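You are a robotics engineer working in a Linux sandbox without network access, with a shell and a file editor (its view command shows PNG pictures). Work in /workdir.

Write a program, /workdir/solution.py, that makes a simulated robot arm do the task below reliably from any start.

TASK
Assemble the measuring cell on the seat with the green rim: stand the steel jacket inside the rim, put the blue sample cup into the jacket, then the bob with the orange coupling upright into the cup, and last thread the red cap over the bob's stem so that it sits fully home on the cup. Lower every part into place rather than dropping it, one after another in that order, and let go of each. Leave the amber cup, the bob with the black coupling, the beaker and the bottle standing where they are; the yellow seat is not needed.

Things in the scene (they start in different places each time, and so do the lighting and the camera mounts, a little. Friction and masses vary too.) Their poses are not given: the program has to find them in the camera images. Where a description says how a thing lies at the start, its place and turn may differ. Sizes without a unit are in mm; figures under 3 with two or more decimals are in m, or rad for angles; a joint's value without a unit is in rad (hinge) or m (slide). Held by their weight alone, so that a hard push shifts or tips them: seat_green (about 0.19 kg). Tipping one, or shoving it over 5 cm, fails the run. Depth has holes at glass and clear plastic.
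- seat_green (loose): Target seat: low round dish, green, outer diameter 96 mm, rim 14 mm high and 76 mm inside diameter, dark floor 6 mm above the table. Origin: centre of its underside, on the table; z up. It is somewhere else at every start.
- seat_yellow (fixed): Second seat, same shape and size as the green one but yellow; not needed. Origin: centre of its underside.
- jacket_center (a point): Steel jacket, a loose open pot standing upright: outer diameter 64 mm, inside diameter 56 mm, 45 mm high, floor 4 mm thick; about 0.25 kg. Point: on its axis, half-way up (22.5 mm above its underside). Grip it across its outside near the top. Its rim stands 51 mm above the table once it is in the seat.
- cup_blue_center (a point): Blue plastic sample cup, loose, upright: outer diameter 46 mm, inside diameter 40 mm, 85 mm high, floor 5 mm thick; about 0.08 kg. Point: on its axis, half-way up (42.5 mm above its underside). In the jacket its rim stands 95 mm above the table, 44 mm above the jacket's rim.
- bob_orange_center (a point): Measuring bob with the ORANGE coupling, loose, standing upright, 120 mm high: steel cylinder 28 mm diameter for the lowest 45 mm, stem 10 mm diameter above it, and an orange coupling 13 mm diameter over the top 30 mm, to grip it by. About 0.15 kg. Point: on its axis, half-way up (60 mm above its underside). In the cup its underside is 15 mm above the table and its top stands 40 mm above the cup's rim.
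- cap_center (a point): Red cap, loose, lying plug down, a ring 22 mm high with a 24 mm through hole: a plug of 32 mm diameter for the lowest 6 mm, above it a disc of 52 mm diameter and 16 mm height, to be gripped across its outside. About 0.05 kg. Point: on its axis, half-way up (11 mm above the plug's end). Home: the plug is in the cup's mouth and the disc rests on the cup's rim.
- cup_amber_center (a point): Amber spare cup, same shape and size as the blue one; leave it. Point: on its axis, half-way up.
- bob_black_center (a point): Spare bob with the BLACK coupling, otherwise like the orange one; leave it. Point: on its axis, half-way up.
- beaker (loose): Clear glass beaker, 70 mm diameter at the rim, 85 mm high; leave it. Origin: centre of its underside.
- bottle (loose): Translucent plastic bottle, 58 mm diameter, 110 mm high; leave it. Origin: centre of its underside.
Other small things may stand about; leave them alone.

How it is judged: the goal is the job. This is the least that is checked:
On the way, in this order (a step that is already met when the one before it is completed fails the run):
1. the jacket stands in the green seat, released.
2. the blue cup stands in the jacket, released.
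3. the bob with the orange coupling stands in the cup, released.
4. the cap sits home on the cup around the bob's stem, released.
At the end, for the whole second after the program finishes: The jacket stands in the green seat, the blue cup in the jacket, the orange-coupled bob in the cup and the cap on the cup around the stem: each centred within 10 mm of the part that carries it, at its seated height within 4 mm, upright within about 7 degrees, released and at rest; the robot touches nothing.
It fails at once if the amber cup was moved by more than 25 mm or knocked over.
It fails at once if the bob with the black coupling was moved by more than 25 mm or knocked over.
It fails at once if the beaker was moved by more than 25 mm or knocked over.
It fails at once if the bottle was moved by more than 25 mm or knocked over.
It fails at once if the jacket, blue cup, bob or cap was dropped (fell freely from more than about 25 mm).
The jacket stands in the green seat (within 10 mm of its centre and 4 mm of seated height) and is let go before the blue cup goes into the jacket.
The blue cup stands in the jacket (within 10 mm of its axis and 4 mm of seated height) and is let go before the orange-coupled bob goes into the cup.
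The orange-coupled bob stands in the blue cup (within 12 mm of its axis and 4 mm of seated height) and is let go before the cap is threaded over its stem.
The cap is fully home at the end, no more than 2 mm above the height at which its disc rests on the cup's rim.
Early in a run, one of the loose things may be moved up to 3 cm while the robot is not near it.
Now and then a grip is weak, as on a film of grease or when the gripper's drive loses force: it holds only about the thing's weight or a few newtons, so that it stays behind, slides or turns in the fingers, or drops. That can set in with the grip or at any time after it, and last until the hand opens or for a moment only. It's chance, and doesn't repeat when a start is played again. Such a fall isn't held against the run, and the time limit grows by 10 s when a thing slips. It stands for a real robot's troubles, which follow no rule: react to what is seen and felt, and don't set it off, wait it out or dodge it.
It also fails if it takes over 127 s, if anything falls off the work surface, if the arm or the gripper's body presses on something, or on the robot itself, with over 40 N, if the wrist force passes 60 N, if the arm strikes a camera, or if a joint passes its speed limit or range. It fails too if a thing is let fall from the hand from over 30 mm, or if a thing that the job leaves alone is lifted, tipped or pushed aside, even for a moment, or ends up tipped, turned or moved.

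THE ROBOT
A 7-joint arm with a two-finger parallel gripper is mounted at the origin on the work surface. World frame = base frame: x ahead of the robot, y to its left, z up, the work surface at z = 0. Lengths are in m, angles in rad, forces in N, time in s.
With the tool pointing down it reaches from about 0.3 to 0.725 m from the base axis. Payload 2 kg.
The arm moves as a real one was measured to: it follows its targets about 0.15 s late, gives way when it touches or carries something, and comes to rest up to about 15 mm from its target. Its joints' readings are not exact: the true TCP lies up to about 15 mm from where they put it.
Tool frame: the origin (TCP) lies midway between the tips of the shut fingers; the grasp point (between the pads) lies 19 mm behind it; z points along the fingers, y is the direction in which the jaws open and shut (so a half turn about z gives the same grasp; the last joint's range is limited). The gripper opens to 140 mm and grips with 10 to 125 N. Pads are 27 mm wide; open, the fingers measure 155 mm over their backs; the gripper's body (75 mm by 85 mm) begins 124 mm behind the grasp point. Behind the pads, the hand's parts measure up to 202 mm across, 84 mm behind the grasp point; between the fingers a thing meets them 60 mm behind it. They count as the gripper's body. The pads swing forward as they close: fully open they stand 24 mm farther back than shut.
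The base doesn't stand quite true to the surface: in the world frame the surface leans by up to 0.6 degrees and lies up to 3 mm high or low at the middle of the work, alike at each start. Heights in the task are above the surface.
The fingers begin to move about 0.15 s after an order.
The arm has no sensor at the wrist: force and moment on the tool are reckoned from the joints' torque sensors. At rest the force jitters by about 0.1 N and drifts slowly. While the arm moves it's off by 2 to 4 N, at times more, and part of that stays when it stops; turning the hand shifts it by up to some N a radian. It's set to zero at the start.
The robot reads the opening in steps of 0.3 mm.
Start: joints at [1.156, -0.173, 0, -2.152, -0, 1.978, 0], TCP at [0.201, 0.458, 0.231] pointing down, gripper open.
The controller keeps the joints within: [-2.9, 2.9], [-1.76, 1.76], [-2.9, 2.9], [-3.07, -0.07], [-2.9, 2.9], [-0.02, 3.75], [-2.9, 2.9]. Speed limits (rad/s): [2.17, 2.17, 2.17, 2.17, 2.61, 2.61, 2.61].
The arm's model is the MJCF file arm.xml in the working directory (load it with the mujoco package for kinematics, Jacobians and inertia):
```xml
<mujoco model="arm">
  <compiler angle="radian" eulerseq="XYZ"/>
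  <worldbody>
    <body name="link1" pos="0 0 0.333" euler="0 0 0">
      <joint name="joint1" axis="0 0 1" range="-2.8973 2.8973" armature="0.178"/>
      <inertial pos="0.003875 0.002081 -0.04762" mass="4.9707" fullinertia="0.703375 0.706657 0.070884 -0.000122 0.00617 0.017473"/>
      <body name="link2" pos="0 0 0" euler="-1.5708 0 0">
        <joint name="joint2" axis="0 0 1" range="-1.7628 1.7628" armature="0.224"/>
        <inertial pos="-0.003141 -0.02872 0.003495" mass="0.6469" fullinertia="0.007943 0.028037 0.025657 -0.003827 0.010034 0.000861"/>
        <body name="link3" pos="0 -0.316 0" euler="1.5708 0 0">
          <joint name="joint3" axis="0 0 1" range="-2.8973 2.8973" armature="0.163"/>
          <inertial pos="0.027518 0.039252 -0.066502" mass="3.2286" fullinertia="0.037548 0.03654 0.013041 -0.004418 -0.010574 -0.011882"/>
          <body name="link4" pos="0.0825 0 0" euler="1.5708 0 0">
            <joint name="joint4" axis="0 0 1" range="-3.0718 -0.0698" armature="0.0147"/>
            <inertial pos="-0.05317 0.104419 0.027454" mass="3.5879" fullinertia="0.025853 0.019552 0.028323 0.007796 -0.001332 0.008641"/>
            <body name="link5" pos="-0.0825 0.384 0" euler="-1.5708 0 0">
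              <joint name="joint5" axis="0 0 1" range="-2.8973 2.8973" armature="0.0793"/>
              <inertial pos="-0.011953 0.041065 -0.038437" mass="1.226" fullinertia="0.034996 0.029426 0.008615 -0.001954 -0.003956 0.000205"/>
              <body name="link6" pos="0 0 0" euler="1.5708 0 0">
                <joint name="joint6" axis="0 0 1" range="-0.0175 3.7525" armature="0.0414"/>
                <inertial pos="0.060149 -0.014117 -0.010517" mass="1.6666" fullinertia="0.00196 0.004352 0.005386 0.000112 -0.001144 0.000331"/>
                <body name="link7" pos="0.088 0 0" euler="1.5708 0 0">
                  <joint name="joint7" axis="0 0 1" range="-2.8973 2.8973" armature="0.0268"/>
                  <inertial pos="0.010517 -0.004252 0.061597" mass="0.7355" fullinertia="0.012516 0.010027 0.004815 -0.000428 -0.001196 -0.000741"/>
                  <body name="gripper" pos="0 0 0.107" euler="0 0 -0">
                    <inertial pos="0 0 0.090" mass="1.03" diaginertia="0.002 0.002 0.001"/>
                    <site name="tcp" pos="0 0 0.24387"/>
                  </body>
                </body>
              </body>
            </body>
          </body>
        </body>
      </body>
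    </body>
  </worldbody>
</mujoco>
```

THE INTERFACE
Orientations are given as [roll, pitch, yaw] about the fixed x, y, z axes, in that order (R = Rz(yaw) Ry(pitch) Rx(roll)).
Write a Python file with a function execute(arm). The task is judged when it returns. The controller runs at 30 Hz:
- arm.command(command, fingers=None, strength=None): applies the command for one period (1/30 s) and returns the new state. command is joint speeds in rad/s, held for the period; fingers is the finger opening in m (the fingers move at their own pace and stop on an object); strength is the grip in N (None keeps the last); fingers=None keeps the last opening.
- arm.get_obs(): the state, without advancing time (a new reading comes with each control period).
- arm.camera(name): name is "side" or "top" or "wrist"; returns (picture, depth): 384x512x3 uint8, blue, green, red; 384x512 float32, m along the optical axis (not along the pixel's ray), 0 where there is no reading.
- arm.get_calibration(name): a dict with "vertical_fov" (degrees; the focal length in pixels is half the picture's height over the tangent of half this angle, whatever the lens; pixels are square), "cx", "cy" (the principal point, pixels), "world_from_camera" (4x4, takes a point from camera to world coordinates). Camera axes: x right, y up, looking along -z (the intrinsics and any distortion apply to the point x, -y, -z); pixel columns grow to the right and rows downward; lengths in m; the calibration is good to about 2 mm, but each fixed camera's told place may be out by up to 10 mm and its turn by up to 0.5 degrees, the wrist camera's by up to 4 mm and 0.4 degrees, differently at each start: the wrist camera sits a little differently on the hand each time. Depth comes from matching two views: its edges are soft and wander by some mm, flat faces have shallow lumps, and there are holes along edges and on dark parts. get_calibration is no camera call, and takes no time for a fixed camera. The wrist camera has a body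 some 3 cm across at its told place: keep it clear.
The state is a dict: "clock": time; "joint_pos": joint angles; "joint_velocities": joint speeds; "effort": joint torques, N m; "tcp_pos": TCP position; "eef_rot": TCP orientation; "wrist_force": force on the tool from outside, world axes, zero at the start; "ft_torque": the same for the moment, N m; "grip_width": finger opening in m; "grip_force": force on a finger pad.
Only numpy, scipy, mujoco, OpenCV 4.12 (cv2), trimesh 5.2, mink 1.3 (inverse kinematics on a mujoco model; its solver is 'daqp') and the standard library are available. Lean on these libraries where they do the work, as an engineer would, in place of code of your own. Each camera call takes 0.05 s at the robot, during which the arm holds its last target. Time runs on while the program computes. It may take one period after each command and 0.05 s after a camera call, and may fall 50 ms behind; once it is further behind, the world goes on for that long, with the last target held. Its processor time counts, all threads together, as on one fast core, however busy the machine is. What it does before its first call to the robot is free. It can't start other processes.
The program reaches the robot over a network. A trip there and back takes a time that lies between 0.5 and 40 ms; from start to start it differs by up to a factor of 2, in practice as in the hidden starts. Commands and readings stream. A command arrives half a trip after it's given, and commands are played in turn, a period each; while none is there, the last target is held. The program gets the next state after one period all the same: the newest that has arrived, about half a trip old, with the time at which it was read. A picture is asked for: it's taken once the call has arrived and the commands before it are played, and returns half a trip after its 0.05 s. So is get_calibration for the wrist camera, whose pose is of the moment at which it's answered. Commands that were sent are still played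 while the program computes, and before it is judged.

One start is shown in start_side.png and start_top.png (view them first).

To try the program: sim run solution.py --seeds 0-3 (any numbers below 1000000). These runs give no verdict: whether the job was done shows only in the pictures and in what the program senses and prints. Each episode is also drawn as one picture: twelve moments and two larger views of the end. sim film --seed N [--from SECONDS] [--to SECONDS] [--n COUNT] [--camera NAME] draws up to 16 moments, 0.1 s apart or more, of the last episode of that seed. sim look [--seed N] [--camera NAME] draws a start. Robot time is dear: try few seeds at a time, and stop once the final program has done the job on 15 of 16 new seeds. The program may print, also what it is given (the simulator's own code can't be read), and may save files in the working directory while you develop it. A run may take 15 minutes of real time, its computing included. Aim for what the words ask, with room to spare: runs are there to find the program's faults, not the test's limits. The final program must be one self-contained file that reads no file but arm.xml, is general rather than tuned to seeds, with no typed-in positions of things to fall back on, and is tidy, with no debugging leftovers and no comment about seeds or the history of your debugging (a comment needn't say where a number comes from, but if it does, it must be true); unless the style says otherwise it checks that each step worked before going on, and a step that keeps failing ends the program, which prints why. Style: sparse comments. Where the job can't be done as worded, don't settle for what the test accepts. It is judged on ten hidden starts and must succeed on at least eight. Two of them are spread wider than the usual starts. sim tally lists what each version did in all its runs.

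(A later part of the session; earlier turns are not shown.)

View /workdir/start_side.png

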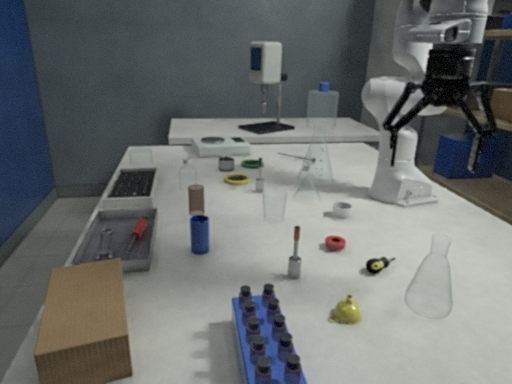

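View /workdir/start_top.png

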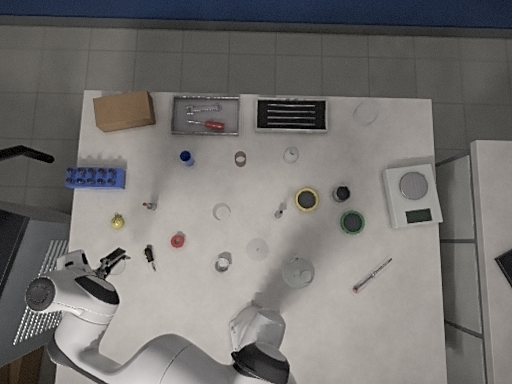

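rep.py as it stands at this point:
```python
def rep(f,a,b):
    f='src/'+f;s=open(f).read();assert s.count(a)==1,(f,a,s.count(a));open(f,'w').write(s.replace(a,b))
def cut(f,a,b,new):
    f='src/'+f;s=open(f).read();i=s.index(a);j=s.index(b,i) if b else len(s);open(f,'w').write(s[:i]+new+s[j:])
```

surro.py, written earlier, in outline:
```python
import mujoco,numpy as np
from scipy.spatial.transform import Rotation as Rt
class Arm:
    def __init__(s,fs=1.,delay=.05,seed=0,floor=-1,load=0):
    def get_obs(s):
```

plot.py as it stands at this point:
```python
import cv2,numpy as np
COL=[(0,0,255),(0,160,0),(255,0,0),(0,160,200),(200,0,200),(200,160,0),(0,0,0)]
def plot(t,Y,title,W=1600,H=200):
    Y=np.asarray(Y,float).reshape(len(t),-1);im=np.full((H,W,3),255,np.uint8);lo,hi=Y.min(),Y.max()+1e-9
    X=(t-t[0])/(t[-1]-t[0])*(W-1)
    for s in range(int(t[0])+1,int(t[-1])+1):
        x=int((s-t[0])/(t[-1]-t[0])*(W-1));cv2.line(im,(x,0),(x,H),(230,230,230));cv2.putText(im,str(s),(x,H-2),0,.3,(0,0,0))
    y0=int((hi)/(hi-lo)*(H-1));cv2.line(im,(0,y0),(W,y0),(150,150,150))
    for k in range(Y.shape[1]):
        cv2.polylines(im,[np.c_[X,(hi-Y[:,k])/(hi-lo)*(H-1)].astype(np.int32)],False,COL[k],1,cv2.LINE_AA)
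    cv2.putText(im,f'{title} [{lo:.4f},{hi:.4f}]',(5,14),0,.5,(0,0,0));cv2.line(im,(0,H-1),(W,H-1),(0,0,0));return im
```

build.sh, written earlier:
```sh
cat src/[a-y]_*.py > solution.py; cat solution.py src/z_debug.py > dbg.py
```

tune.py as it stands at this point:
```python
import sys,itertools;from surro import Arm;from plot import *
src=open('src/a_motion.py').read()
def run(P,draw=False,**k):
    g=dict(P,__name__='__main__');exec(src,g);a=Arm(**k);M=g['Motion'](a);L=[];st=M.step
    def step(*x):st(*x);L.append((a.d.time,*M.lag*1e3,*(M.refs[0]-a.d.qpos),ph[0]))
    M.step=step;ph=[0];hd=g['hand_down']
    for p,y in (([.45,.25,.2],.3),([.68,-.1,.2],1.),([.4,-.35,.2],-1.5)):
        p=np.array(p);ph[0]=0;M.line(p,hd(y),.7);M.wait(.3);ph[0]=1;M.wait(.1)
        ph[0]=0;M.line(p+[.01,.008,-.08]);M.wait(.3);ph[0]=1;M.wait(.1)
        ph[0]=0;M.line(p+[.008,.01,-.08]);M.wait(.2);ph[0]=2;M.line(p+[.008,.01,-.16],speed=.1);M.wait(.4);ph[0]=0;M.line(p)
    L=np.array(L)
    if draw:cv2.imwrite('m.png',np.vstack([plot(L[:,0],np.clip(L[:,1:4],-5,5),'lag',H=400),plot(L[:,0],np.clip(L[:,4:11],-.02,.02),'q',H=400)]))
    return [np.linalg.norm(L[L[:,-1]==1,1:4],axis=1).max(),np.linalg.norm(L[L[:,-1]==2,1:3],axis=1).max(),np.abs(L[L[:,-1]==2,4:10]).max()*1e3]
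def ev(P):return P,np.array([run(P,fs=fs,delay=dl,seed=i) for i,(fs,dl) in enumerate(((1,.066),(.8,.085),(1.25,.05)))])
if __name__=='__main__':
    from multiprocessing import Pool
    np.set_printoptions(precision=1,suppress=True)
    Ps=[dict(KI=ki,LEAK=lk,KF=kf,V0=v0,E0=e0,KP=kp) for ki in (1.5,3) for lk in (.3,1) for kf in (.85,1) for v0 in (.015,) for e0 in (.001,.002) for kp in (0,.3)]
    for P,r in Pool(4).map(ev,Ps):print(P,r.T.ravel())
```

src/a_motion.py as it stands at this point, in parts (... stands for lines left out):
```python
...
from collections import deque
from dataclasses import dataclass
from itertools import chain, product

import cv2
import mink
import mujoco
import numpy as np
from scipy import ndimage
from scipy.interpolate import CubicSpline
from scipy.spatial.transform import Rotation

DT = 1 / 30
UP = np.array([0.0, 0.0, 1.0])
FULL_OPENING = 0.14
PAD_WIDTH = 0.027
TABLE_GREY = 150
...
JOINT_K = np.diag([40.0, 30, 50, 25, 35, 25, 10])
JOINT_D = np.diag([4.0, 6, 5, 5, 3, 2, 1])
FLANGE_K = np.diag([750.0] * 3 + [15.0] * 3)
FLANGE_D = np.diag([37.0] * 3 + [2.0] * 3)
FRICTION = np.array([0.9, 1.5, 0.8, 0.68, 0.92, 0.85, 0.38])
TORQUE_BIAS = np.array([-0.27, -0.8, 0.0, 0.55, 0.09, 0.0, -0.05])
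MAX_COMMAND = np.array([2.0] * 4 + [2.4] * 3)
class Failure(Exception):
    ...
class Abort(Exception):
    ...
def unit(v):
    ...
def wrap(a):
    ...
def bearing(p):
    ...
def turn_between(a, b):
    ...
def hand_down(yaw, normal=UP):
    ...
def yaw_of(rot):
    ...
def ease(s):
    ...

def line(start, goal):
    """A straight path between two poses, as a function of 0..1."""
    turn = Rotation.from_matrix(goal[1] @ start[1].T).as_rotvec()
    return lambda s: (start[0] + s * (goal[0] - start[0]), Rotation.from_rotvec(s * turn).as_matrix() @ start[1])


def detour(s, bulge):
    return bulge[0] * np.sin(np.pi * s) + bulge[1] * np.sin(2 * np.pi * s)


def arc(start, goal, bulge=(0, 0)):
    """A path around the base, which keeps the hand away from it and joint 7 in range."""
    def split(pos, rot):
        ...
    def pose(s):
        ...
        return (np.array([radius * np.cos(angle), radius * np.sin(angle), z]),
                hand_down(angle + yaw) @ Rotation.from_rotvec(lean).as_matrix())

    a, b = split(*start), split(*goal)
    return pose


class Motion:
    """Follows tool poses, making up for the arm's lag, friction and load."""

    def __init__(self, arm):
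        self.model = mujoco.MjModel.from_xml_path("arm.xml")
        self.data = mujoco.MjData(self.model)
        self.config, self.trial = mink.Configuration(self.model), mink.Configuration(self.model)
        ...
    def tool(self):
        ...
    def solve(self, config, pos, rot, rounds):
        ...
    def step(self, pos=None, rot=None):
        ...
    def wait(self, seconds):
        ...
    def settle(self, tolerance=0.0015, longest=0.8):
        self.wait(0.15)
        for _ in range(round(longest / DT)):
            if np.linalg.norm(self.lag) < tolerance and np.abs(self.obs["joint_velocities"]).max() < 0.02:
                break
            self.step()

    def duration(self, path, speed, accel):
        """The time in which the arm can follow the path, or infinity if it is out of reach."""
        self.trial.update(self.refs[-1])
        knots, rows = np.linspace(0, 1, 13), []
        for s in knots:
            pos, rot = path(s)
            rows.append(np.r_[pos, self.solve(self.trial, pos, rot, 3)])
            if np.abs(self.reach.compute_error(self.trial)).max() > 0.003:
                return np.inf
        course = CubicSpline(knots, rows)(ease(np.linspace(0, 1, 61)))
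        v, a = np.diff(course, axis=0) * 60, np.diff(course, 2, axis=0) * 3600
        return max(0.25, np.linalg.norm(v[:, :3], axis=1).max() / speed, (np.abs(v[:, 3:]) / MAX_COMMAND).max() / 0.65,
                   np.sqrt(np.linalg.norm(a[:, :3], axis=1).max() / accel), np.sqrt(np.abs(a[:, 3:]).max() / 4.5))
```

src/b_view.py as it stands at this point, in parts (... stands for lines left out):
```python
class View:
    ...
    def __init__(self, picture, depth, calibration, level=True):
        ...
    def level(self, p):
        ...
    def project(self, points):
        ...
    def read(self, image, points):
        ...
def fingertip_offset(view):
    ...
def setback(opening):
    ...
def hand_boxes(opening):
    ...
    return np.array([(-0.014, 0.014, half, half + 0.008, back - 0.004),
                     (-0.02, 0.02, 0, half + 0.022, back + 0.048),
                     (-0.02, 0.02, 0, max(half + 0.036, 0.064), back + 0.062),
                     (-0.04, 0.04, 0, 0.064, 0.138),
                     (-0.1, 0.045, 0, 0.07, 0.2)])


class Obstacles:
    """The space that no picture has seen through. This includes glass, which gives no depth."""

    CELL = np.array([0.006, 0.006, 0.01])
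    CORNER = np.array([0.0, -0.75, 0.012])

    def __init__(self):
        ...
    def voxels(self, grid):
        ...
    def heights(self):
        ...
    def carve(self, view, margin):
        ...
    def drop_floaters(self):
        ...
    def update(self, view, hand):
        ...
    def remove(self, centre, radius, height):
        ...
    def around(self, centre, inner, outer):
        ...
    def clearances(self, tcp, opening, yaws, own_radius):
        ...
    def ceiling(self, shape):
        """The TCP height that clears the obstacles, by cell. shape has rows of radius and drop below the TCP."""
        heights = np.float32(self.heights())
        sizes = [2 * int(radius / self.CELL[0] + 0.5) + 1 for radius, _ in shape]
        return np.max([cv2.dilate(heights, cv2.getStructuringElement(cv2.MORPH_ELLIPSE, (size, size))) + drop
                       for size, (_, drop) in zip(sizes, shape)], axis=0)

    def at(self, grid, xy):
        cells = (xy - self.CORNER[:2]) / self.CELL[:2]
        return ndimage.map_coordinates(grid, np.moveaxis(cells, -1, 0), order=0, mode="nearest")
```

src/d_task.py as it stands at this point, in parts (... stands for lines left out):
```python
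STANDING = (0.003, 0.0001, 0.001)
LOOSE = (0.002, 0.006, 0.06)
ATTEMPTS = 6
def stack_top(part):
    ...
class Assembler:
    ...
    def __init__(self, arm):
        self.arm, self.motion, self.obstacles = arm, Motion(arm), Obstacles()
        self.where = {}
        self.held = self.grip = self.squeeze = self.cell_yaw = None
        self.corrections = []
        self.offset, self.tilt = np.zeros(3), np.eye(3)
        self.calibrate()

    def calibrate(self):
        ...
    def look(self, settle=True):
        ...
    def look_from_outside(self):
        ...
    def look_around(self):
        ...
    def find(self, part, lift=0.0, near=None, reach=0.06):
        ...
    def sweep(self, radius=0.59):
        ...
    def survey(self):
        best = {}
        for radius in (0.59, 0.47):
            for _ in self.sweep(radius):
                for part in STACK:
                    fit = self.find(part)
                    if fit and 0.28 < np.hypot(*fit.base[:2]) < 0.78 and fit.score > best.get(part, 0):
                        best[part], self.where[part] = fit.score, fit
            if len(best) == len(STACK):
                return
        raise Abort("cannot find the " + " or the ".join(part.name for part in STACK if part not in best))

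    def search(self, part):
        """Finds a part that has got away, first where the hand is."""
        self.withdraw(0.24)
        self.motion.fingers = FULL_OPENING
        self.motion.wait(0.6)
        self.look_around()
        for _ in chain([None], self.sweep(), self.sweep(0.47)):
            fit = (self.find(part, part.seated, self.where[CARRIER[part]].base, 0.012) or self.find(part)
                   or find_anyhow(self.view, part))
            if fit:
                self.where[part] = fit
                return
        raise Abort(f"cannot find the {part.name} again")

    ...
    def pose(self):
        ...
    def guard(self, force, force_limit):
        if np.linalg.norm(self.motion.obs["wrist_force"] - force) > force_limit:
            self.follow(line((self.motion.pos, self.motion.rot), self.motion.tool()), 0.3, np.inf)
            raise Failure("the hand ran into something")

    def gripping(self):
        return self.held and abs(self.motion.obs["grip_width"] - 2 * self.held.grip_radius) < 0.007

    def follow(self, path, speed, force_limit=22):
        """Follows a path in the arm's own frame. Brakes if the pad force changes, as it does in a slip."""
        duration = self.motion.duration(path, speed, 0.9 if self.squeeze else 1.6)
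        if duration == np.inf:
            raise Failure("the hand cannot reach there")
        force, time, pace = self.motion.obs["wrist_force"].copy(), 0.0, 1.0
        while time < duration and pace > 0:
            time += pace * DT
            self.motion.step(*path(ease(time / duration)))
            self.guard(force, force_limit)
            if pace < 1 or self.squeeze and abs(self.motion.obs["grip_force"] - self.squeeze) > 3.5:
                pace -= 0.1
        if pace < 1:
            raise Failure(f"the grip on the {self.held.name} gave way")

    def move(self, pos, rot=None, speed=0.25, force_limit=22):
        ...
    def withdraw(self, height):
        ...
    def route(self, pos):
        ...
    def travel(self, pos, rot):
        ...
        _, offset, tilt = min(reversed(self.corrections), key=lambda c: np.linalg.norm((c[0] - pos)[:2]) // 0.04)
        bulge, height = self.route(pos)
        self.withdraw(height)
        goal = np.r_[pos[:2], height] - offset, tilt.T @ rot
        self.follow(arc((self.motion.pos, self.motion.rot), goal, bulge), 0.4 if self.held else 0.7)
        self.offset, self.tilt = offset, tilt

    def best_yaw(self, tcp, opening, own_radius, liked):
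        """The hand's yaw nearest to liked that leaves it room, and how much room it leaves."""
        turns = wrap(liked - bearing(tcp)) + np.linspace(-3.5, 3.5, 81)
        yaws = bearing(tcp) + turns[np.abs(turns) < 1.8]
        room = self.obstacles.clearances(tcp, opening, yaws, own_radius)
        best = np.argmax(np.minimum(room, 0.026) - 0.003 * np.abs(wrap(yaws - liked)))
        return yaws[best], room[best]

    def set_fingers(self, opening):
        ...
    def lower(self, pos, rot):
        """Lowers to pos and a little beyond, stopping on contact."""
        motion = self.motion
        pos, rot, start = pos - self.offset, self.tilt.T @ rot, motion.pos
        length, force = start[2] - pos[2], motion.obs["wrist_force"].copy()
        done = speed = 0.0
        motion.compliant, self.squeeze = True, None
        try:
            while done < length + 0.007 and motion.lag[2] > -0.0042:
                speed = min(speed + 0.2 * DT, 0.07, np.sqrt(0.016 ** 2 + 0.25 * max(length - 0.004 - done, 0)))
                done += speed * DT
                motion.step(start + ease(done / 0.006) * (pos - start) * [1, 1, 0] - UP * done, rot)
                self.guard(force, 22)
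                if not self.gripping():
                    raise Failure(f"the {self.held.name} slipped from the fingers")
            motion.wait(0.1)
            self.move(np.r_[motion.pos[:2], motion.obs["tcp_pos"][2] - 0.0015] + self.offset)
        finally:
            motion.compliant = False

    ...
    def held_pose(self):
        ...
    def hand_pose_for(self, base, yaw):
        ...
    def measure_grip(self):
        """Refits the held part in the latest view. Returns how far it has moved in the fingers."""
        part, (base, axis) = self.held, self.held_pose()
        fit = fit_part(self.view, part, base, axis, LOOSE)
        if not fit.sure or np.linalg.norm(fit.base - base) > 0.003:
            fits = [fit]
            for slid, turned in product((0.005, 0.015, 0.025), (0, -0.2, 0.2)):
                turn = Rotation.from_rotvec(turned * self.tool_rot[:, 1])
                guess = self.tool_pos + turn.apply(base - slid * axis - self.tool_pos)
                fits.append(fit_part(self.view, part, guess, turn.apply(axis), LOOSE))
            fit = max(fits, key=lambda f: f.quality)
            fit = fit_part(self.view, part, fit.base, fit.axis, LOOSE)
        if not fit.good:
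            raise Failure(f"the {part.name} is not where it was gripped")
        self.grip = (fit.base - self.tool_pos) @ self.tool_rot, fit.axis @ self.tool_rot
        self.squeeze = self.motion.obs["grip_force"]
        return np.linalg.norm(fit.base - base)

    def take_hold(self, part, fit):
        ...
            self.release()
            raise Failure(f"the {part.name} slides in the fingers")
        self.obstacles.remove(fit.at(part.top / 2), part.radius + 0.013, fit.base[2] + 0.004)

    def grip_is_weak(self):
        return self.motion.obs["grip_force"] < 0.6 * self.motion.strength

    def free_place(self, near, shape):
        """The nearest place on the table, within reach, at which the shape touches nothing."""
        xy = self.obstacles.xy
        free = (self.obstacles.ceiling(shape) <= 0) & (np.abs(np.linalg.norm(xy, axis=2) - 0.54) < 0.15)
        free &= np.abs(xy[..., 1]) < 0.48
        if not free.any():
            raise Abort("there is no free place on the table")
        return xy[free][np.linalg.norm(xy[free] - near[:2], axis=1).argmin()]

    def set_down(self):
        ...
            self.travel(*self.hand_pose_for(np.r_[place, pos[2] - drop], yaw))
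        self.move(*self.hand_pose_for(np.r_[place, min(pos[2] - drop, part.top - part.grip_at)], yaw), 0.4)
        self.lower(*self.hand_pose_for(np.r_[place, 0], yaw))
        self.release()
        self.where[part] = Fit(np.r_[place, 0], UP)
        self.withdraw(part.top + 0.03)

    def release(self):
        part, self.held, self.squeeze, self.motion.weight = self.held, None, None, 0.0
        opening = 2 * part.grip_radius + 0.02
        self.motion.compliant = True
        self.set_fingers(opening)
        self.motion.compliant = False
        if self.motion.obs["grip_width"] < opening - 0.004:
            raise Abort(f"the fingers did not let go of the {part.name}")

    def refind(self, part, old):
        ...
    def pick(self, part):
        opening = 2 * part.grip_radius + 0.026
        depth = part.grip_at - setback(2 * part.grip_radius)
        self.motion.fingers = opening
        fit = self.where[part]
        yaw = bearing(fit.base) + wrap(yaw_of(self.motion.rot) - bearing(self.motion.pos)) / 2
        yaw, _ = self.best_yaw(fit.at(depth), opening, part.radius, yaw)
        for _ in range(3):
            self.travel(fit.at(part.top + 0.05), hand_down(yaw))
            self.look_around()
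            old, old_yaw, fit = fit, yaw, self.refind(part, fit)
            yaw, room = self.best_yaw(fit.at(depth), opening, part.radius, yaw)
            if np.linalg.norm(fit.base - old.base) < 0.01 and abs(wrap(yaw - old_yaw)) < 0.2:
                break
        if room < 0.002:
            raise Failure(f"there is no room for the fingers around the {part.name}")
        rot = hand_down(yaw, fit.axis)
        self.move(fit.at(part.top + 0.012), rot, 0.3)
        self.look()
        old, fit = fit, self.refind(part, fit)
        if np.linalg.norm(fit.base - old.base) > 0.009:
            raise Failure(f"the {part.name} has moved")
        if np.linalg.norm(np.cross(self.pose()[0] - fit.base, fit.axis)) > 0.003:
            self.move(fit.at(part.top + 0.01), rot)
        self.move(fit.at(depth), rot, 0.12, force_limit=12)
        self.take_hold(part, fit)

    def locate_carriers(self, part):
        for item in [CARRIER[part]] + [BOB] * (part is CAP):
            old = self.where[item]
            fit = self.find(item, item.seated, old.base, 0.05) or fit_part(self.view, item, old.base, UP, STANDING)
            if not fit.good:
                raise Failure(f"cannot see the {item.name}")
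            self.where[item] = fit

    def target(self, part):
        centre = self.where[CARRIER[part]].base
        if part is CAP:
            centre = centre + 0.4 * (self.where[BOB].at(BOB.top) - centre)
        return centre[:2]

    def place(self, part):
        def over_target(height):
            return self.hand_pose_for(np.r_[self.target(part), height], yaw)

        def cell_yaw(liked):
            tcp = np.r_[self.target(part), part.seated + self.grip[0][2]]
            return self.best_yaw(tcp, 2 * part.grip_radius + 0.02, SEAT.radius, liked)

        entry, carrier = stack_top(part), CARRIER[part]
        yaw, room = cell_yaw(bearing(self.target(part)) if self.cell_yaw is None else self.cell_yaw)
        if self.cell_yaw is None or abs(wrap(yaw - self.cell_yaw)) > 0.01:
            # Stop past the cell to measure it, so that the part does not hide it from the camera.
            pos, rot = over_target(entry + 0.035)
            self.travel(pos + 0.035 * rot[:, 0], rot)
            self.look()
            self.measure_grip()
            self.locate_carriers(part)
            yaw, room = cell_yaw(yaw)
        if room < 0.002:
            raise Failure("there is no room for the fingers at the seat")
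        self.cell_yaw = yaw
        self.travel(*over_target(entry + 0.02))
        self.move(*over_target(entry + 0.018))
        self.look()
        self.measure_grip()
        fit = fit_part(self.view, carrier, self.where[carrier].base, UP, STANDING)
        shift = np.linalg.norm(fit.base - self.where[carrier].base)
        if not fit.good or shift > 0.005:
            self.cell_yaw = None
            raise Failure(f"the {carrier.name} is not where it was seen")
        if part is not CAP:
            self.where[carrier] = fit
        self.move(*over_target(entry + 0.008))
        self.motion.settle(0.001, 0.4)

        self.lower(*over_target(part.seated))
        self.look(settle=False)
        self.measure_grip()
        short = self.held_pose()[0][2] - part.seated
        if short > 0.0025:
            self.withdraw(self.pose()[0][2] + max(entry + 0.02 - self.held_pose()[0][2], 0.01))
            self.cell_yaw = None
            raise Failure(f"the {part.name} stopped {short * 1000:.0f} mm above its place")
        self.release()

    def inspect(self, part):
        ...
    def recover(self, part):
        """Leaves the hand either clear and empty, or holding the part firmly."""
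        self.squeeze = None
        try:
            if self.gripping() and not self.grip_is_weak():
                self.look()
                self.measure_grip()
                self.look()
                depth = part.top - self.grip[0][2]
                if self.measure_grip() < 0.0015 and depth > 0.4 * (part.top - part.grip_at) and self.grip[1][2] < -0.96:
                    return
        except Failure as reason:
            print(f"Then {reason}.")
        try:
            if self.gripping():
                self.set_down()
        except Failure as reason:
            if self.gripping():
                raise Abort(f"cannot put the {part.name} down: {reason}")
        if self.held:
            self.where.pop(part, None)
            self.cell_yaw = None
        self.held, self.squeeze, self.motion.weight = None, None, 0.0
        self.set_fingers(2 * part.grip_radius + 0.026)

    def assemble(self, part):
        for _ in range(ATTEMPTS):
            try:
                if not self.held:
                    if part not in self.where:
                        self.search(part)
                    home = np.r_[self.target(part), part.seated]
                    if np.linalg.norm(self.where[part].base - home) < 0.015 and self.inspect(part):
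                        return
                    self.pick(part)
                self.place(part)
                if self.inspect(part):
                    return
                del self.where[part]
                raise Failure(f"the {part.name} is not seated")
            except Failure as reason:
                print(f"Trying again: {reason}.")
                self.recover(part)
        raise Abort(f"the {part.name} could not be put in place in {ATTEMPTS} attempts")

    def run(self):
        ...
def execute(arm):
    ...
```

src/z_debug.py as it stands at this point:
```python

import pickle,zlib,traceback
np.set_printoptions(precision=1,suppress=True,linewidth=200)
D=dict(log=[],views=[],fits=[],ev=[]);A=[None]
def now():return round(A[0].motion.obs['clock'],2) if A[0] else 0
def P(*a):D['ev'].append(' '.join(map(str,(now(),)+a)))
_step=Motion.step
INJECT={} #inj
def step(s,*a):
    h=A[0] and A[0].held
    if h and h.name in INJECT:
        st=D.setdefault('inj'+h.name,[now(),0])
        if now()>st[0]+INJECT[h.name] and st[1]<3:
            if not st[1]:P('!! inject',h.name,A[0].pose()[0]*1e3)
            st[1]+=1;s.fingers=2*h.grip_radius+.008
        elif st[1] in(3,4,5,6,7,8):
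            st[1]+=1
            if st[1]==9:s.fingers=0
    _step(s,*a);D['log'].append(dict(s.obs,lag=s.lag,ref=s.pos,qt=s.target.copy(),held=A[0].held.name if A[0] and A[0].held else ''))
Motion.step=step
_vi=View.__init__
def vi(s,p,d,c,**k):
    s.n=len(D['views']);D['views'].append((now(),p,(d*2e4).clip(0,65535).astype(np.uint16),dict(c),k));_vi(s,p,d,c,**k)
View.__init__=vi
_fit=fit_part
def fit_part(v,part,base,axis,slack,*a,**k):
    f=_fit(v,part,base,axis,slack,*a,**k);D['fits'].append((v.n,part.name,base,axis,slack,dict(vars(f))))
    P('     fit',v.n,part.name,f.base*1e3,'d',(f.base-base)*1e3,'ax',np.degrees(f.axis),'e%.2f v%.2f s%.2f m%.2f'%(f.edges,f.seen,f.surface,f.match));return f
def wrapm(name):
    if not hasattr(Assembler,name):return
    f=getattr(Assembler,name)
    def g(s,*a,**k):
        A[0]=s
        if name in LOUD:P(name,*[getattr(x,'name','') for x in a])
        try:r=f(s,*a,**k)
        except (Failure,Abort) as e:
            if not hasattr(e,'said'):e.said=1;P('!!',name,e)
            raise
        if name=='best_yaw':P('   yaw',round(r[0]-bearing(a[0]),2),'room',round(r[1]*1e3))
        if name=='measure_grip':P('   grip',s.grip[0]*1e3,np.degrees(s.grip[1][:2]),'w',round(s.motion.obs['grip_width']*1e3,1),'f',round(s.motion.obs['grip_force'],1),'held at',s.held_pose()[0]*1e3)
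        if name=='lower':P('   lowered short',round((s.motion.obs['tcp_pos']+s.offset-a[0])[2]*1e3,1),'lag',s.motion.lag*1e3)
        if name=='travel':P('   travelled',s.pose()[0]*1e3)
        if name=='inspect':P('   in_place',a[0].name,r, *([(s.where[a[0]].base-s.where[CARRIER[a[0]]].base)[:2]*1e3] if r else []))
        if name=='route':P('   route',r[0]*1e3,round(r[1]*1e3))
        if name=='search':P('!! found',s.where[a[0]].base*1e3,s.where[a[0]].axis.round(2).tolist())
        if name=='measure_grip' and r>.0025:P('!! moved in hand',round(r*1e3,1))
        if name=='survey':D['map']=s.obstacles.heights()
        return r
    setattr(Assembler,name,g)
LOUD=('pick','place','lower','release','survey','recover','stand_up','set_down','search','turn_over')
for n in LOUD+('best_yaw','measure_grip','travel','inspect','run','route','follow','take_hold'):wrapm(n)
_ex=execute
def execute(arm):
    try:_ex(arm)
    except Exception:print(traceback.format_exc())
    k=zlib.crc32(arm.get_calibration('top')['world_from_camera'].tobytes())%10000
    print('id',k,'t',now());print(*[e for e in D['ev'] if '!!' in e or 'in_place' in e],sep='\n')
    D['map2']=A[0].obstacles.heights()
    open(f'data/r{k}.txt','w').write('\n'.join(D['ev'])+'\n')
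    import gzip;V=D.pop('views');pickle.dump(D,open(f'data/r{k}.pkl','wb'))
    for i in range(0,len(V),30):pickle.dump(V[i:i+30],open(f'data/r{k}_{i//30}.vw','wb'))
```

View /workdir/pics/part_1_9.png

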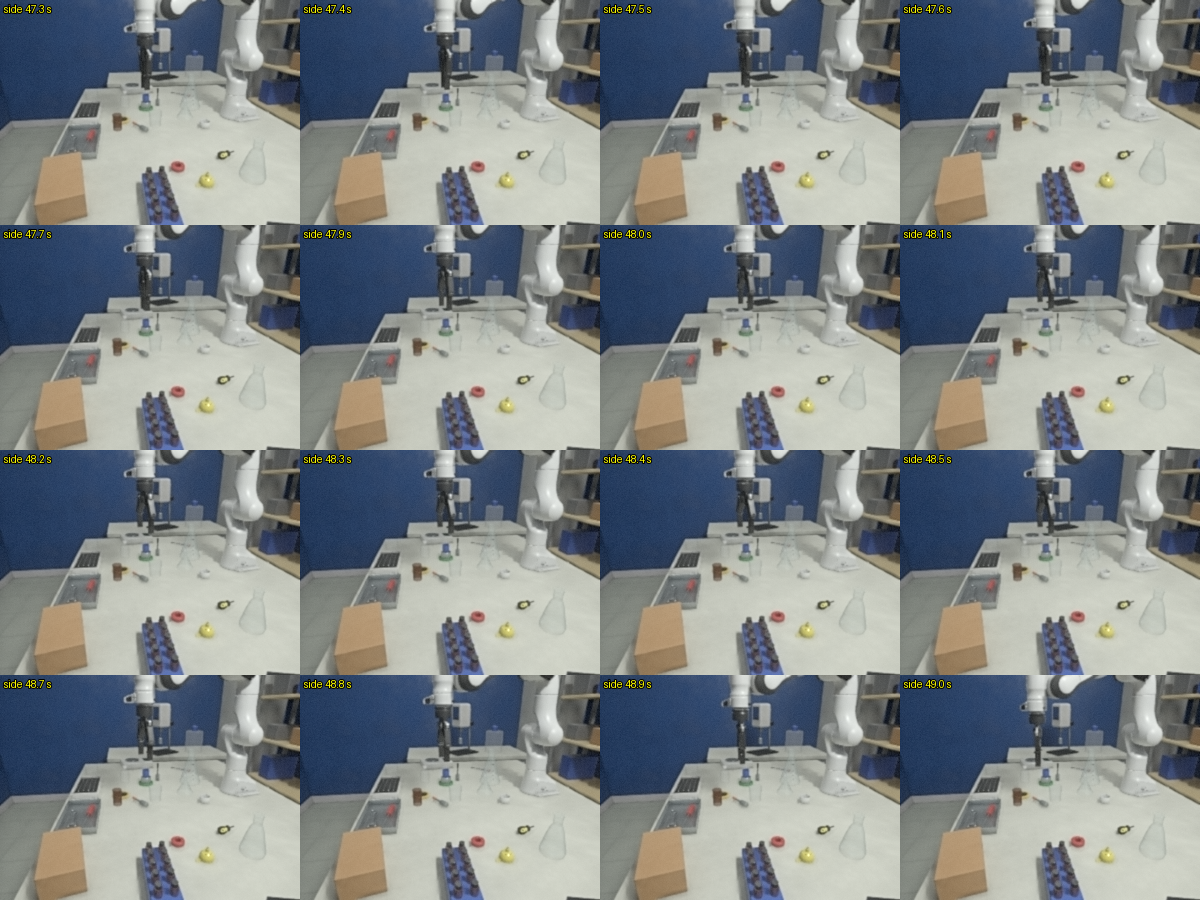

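```bash
cd /workdir; python - <<'E'
from rep import *
f='a_motion.py'
rep(f,"from scipy import ndimage\n","from scipy import ndimage, sparse\n")
cut(f,"def detour(","class Motion",'''def through(points, start_rot, goal_rot):
    """A path through evenly spaced points. The hand turns with the base, which keeps joint 7 in range."""
    def split(pos, rot):
        yaw = yaw_of(rot)
        return np.r_[wrap(yaw - bearing(pos)), Rotation.from_matrix(hand_down(yaw).T @ rot).as_rotvec()]

    def pose(s):
        pos, turn = curve(s), a + s * (b - a)
        return pos, hand_down(bearing(pos) + turn[0]) @ Rotation.from_rotvec(turn[1:]).as_matrix()

    curve = CubicSpline(np.linspace(0, 1, len(points)), points)
    a, b = split(points[0], start_rot), split(points[-1], goal_rot)
    return pose


def arc(start, goal):
    """A path around the base between two poses."""
    radius, angle, z = np.linspace(*([np.hypot(*p[:2]), bearing(p), p[2]] for p in (start[0], goal[0])), 12).T
    return through(np.c_[radius * np.cos(angle), radius * np.sin(angle), z], start[1], goal[1])


def run_length(points):
    return np.r_[0, np.cumsum(np.linalg.norm(np.diff(points, axis=0), axis=1) + 1e-9)]


def smooth(points, width, step=0.005):
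    """The polyline resampled evenly, with its corners rounded and its ends kept."""
    run = run_length(points)
    marks = np.linspace(0, run[-1], int(run[-1] / step) + 3)
    points = np.stack([np.interp(marks, run, column) for column in points.T], axis=1)
    pad = int(4 * width / step) + 1
    padded = np.pad(points, ((pad, pad), (0, 0)), "reflect", reflect_type="odd")
    return ndimage.gaussian_filter1d(padded, width / step, axis=0)[pad:-pad]


''')
cut(f,"    def duration(",None,'''    def reaches(self, pos, rot, rounds=2):
        joints = self.solve(self.trial, pos, rot, rounds)
        return np.abs(self.reach.compute_error(self.trial)).max() < 0.003 and joints[5] > 0.7

    def schedule(self, path, speed, accel):
        """Progress along the path for each period, within the arm's limits. None if it is out of reach."""
        poses = [path(s) for s in np.linspace(0, 1, 9)]
        extent = run_length([np.r_[pos, 0.1 * rot.ravel()] for pos, rot in poses])[-1]
        knots, rows = np.linspace(0, 1, 6 + int(extent / 0.012)), []
        self.trial.update(self.refs[-1])
        for s in knots:
            pos, rot = path(s)
            if not self.reaches(pos, rot):
                return None
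            rows.append(np.r_[pos, self.trial.q])
        s, ds = np.linspace(0, 1, 300, retstep=True)
        slope, bend = (CubicSpline(knots, rows)(s, order) for order in (1, 2))
        tool_slope, tool_bend = (np.linalg.norm(d[:, :3], axis=1) + 1e-4 for d in (slope, bend))
        joint_slope, joint_bend = (np.abs(d[:, 3:] / MAX_COMMAND).max(axis=1) + 1e-4 for d in (slope, bend))
        rate = np.min([speed / tool_slope, 0.6 / joint_slope, np.sqrt(accel / tool_bend), np.sqrt(1.2 / joint_bend)], axis=0)
        gain = 2 * ds * np.minimum(accel / tool_slope, 1.7 / joint_slope)
        rate[[0, -1]] = 0
        for i, j in chain(zip(range(299), range(1, 300)), zip(range(299, 0, -1), range(298, -1, -1))):
            rate[j] = min(rate[j], (rate[i] ** 2 + gain[i]) ** 0.5)
        times = np.r_[0, np.cumsum(2 * ds / (rate[1:] + rate[:-1]))]
        return ndimage.uniform_filter1d(np.interp(np.arange(-2 * DT, times[-1] + 4 * DT, DT), times, s), 7, mode="nearest")
''')
f='b_view.py'
rep(f,"    def at(self, grid",'''    def route(self, start, goal, cost):
        """The cheapest way across the table, for a cost per length given by cell."""
        xy, cost = self.xy[::2, ::2], ndimage.maximum_filter(cost, 2)[::2, ::2]
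        cost = cost + 1000 * np.maximum(np.abs(np.linalg.norm(xy, axis=2) - 0.535) - 0.16, 0)
        nodes = np.arange(cost.size).reshape(cost.shape)
        xy, cost = xy.reshape(-1, 2), cost.ravel()
        steps = ((1, 0), (0, 1), (1, 1), (1, -1), (1, 2), (2, 1), (1, -2), (2, -1))
        a = np.tile(nodes[2:-2, 2:-2].ravel(), len(steps))
        b = np.concatenate([np.roll(nodes, step, axis=(0, 1))[2:-2, 2:-2].ravel() for step in steps])
        graph = sparse.csr_matrix(((cost[a] + cost[b]) * np.linalg.norm(xy[a] - xy[b], axis=1), (a, b)), (cost.size,) * 2)
        node, last = (np.linalg.norm(xy - p[:2], axis=1).argmin() for p in (start, goal))
        towards = sparse.csgraph.dijkstra(graph, False, last, return_predecessors=True)[1]
        way = []
        while node != last:
            node = towards[node]
            way.append(xy[node])
        return smooth(np.array([start[:2], *way[1:-2], goal[:2]]), 0.022)

    def at(self, grid''')
rep(f,"class Obstacles:",'''def hand_points(opening):
    """Points that fill the hand and the wrist, in the tool frame."""
    def spread(a, b):
        return np.linspace(a, b, int((b - a) / 0.02) + 2)

    boxes = [*hand_boxes(opening), (-0.09, 0.09, 0, 0.09, 0.31)]
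    return np.array([(x, side * y, -z) for x0, x1, y0, y1, behind in boxes for x, y, side, z in
                     product(spread(x0, x1), spread(y0, y1), (1, -1), spread(behind + 0.004, behind + 0.055))])


class Obstacles:''')
f='d_task.py'
rep(f,"self.held = self.grip = self.squeeze = self.cell_yaw = None","self.held = self.grip = self.cell_yaw = None")
cut(f,"    def follow(","    def best_yaw(",'''    def follow(self, path, speed, force_limit=22, wary=False):
        """Follows a path in the arm's own frame. If wary, brakes when the pad force changes, as it does in a slip."""
        motion = self.motion
        progress = motion.schedule(path, speed, 0.8 if self.held else 1.3)
        if progress is None:
            raise Failure("the hand cannot reach there")
        force, squeeze = motion.obs["wrist_force"].copy(), motion.obs["grip_force"]
        periods, period, pace = np.arange(len(progress)), -1.0, 1.0
        while period < periods[-1] and pace > 0:
            period += pace
            motion.step(*path(np.interp(period, periods, progress)))
            self.guard(force, force_limit)
            if pace < 1 or wary and self.held and abs(motion.obs["grip_force"] - squeeze) > 3:
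                pace -= 0.125
        if pace < 1:
            raise Failure(f"the grip on the {self.held.name} gave way")

    def move(self, pos, rot=None, speed=0.25, **options):
        rot = self.motion.rot if rot is None else self.tilt.T @ rot
        self.follow(line((self.motion.pos, self.motion.rot), (pos - self.offset, rot)), speed, **options)

    def withdraw(self, height, wary=False):
        pos = self.pose()[0]
        if pos[2] < height - 0.002:
            self.move(np.r_[pos[:2], height], speed=0.3, wary=wary)

    def route(self, goal):
        """Points that take the TCP to above goal. A held part goes low and around things, in case it slips."""
        obstacles, start, part = self.obstacles, self.pose()[0], self.held
        half = max(self.motion.obs["grip_width"], self.motion.fingers or 0) / 2
        shape = np.array([(half + 0.028, 0), (max(half + 0.053, 0.08), -0.05), (0.135, -0.19)])
        floor, slope, weight = min(start[2], goal[2]), 0.35, 4
        if part:
            shape = np.vstack([shape, (part.radius + 0.02, self.grip[0][2])])
            floor, slope, weight = max(part.top + 0.006, self.grip[0][2] + 0.03), 1.6, 60
        need = np.clip(obstacles.ceiling(shape) + 0.018, floor, 0.31)
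        wide = np.clip(obstacles.ceiling(shape + [0.018, 0]) + 0.018, floor, 0.31)
        cost = 1 + weight * (0.75 * need + 0.25 * wide - floor)
        if part:
            cost += 2 * (obstacles.ceiling([(part.radius + 0.025, 0)]) > 0)
        way = obstacles.route(start, goal, cost)
        run, need = run_length(way), obstacles.at(need, way)
        need[[0, -1]] = np.maximum(need[[0, -1]], [start[2], goal[2]])
        heights = np.max(need - slope * np.maximum(np.abs(run - run[:, None]) - 0.018, 0), axis=1)
        return smooth(np.c_[way, heights], 0.012)

    def travel(self, pos, rot, wary=True):
        """Goes to above pos, no lower than pos and clear of everything on the way."""
        _, offset, tilt = min(reversed(self.corrections), key=lambda c: np.linalg.norm((c[0] - pos)[:2]) // 0.04)
        points = self.route(pos)
        self.withdraw(points[0, 2], wary)
        points -= np.linspace(points[0] - self.motion.pos, offset, len(points))
        self.follow(through(points, self.motion.rot, tilt.T @ rot), 0.24 if self.held else 0.55, wary=wary)
        self.offset, self.tilt = offset, tilt

    def has_room(self, poses, points):
        ceiling = self.obstacles.ceiling([(0.012, 0)])
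        spots = np.vstack([pos + points @ rot.T for pos, rot in poses])
        return np.all(spots[:, 2] > self.obstacles.at(ceiling, spots[:, :2]))

    def swing(self, pos, rot, points):
        """Like travel, for a hand that leans far over, and down to pos. Returns whether there was a way."""
        start, start_rot = self.pose()
        for height in (0.13, 0.17, 0.21, 0.25):
            ends = [np.r_[p[:2], max(height, p[2])] for p in (start, pos)]
            path = arc((ends[0], start_rot), (ends[1], rot))
            if (self.has_room([path(s) for s in np.linspace(0, 1, 30)], points)
                    and self.motion.schedule(path, 1, 1) is not None):
                self.withdraw(height)
                self.follow(arc((self.motion.pos, self.motion.rot), (ends[1] - self.offset, self.tilt.T @ rot)), 0.35)
                self.move(pos)
                return True
        return False

''')
rep(f,"motion.compliant, self.squeeze = True, None","motion.compliant = True")
rep(f,"        self.squeeze = self.motion.obs[\"grip_force\"]\n","")
rep(f,"part, self.held, self.squeeze, self.motion.weight = self.held, None, None, 0.0","part, self.held, self.motion.weight = self.held, None, 0.0")
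rep(f,"self.held, self.squeeze, self.motion.weight = None, None, 0.0","self.held, self.motion.weight = None, 0.0")
rep(f,"        self.squeeze = None\n        try:\n","        if self.gripping() and self.is_over_cell():\n            return\n        try:\n")
cut(f,"    def free_place(","    def release(",'''    def free_places(self, shape):
        """Places on the table, nearest first, at which the shape touches nothing."""
        xy = self.obstacles.xy
        free = (self.obstacles.ceiling(shape) <= 0) & (np.abs(np.linalg.norm(xy, axis=2) - 0.54) < 0.15)
        xy = xy[free & (np.abs(xy[..., 1]) < 0.48)]
        if not len(xy):
            raise Abort("there is no free place on the table")
        return xy[np.linalg.norm(xy - self.pose()[0][:2], axis=1).argsort()]

    def stand_at(self, place, yaw):
        part = self.held
        self.lower(*self.hand_pose_for(np.r_[place, 0], yaw))
        self.release()
        self.where[part] = Fit(np.r_[place, 0], UP)
        self.withdraw(part.top + 0.04)

    def set_down(self):
        """Puts the held part on the table close by, to be gripped afresh."""
        part, (pos, rot) = self.held, self.pose()
        drop, yaw = self.grip[0][2], yaw_of(rot)
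        place = self.free_places([(part.radius + 0.016, 0), (part.grip_radius + 0.032, -drop), (0.08, -drop - 0.05)])[0]
        if np.linalg.norm(place - pos[:2]) > 0.006:
            self.travel(*self.hand_pose_for(np.r_[place, part.top - drop], yaw), wary=False)
        self.move(*self.hand_pose_for(np.r_[place, min(self.pose()[0][2], part.top) - drop], yaw))
        self.stand_at(place, yaw)

''')
rep(f,"    def locate_carriers(",'''    def stand_up(self, part):
        """Grips a part that lies on its side with the hand leaning, and leans the other way to stand it up."""
        def grasp(fit, lean, side):
            across = unit(np.cross(fit.axis, UP))
            ahead = Rotation.from_rotvec(-lean * across).apply(-UP)
            pos = fit.at(max(part.top - 0.016, 0.75 * part.top)) + 0.01 * ahead
            pos[2] = max(pos[2], 0.004 + PAD_WIDTH / 2 * np.sin(lean))
            return pos, np.c_[np.cross(side * across, ahead), side * across, ahead]

        opening = self.motion.fingers = 2 * part.grip_radius + 0.026
        hand, middle = hand_points(opening), self.where[part].at(part.top / 2)
        self.travel(middle + UP * 0.14, hand_down(bearing(middle)))
        self.look_around()
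        fit = self.refind(part, self.where[part])
        if abs(fit.axis[2]) > 0.5:
            raise Failure(f"the {part.name} is no longer on its side")
        for height in np.linspace(0, part.top, 8):
            self.obstacles.remove(fit.at(height), part.radius + 0.011, 0)
        for lean, side in product(np.radians([45, 35, 25, 15, 5]), (1, -1)):
            pos, rot = grasp(fit, lean, side)
            back = pos - (part.radius + 0.022) * rot[:, 2]
            if (abs(wrap(yaw_of(rot) - bearing(pos))) < 2 and self.has_room([(pos, rot), (back, rot)], hand)
                    and self.swing(back, rot, hand)):
                break
        else:
            raise Abort(f"there is no room to grip the fallen {part.name}")
        self.look()
        fit = self.refind(part, fit)
        pos, rot = grasp(fit, lean, side)
        self.move(pos - (part.radius + 0.02) * rot[:, 2], rot)
        self.move(pos, rot, 0.1, force_limit=12)
        self.take_hold(part, fit)

        base, axis = self.grip
        rim = np.array([(x, y, z) for x, y in product((-0.8, 0.8), repeat=2) for z in (0, 0.5, 1)])
        load = base + rim * [part.radius, part.radius, part.top] @ turn_between(UP, axis).T
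        for place in self.free_places([(part.radius + 0.035, 0), (0.085, -part.grip_at - 0.05)])[::25]:
            for yaw in bearing(place) + np.array([0, 0.6, -0.6, 1.2, -1.2, 1.8, -1.8]):
                pos, rot = self.hand_pose_for(np.r_[place, 0], yaw)
                if (rot[:2, 2] @ unit(place) > -0.1 and self.has_room([(pos, rot)], hand)
                        and self.swing(pos + UP * 0.02, rot, np.vstack([hand, load]))):
                    self.look()
                    self.measure_grip()
                    self.move(*self.hand_pose_for(np.r_[place, 0.012], yaw))
                    self.stand_at(place, yaw)
                    self.look_around()
                    if self.swing(np.r_[place, 0.2], hand_down(bearing(place)), hand):
                        return
                    raise Abort("there is no room to straighten the hand")
        raise Abort(f"there is no room to stand the {part.name} up")

    def locate_carriers(''')
rep(f,"    def place(self, part):",'''    def is_over_cell(self):
        pos, rot = self.pose()
        return self.cell_yaw is not None and np.linalg.norm((pos + rot @ self.grip[0])[:2] - self.target(self.held)) < 0.004

    def place(self, part):''')
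rep(f,"        self.travel(*over_target(entry + 0.02))\n","        if not self.is_over_cell():\n            self.travel(*over_target(entry + 0.02))\n")
rep(f,"            self.where[part] = fit\n            cup =","            self.where[part], self.cell_yaw = fit, yaw\n            cup =")
rep(f,"                    self.pick(part)\n","""                    if self.where[part].axis[2] < -0.5:
                        raise Abort(f"the {part.name} has landed upside down")
                    if self.where[part].axis[2] < 0.5:
                        self.stand_up(part)
                    self.pick(part)
""")
rep(f,"        rot = hand_down(yaw, fit.axis)\n","        if fit.axis[2] < 0.5:\n            raise Failure(f\"the {part.name} has fallen over\")\n        rot = hand_down(yaw, fit.axis)\n")
f='z_debug.py'
rep(f,"if name=='route':P('   route',r[0]*1e3,round(r[1]*1e3))","if name=='route':P('   route',len(r)*5,'z',(r[:,2][::max(1,len(r)//8)]*1e3).round());D.setdefault('routes',[]).append((s.held and s.held.name,r.copy(),s.obstacles.heights() if s.held else None))\n        if name=='swing':P('   swing',r,a[0]*1e3,a[1][:,2],s.motion.obs['joint_pos'])")
rep(f,"'follow',","'follow','swing',")
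E
sh build.sh; cat > t9.py <<'E'
exec(open('dev.py').read())
from surro import Arm
a=Arm(delay=.066);og=a.get_obs;a.get_obs=lambda:dict(og(),wrist_force=np.zeros(3),grip_force=0,grip_width=.05)
Assembler.calibrate=lambda s:None
S=Assembler(a);S.corrections=[(np.zeros(3),np.zeros(3),np.eye(3))];ims=[];L=[];st=S.motion.step
def step(*x):
    t=S.motion.target.copy();st(*x);L.append((a.d.time,*S.motion.lag*1e3,np.abs((S.motion.target-t)*30/MAX_COMMAND).max(),np.abs(a.d.qvel).max()))
S.motion.step=step
H=loadr(4624)['map2'];S.obstacles.full=H[...,None]>S.obstacles.CORNER[2]+np.arange(28)*.01
S.follow(arc((S.motion.pos,S.motion.rot),(np.array([.45,.38,.3]),hand_down(.7))),.7)
im=mapim(H)
for part,p,col in((JACKET,[.70,.3],(0,0,255)),(CUP,[.38,.33],(255,0,0)),(BOB,[.45,-.3],(0,160,255)),(CAP,[.49,.07],(255,255,255))):
    S.held=None;t=a.d.time;S.travel(np.r_[p,part.top+.05],hand_down(bearing(p)+1));S.move(np.r_[p,part.grip_at+.012]);t1=a.d.time
    S.obstacles.remove(np.r_[p,0],part.radius+.013,0);S.held=part;S.grip=(np.array([0,0,part.grip_at]),-UP)
    g=np.array([.595,-.235,stack_top(part)+.02+part.grip_at]);t0=time.process_time();r=S.route(g);c=time.process_time()-t0
    S.motion.schedule(through(r,S.motion.rot,hand_down(-.4)),.24,.8);c2=time.process_time()-t0-c;S.travel(g,hand_down(-.4));S.move(S.pose()[0])
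    print(part.name,round(t1-t,1),round(a.d.time-t1,1),round(c,3),round(c2,3),((r[::6,2]-part.grip_at)*1e3).round())
    px=((r[:,:2]-S.obstacles.CORNER[:2])/.006);cv2.polylines(im,[np.int32(np.c_[251-px[:,1],145-px[:,0]]*3-1.5)],False,col)
from plot import plot
L=np.array(L);cv2.imwrite('m.png',np.vstack([cv2.resize(im,(1600,900)),plot(L[:,0],L[:,1:4],'lag'),plot(L[:,0],L[:,4:],'cmd, speed')]))
E
OMP_NUM_THREADS=1 python t9.py
```

View /workdir/m.png

```text
jacket 2.9 4.9 0.027 0.018 [35. 35. 35. 35. 35. 35. 35. 35. 35. 35. 35. 35. 40. 50. 51. 51. 44. 35. 35. 35. 35. 35. 35. 35. 37. 37. 37. 37.]
blue cup 3.1 5.3 0.026 0.018 [127. 119.  96.  70.  48.  41.  41.  41.  41.  41.  41.  41.  41.  41.  41.  41.  41.  41.  41.  41.  41.  45.  47.  47.  46.  42.  49.  68.]
bob 2.0 2.9 0.025 0.009 [107.  96.  73.  49.  38.  41.  60.  84. 107.]
cap 2.2 3.3 0.027 0.012 [ 30.  30.  30.  30.  30.  30.  30.  30.  30.  30.  36.  49.  74.  99. 124. 147.]
```

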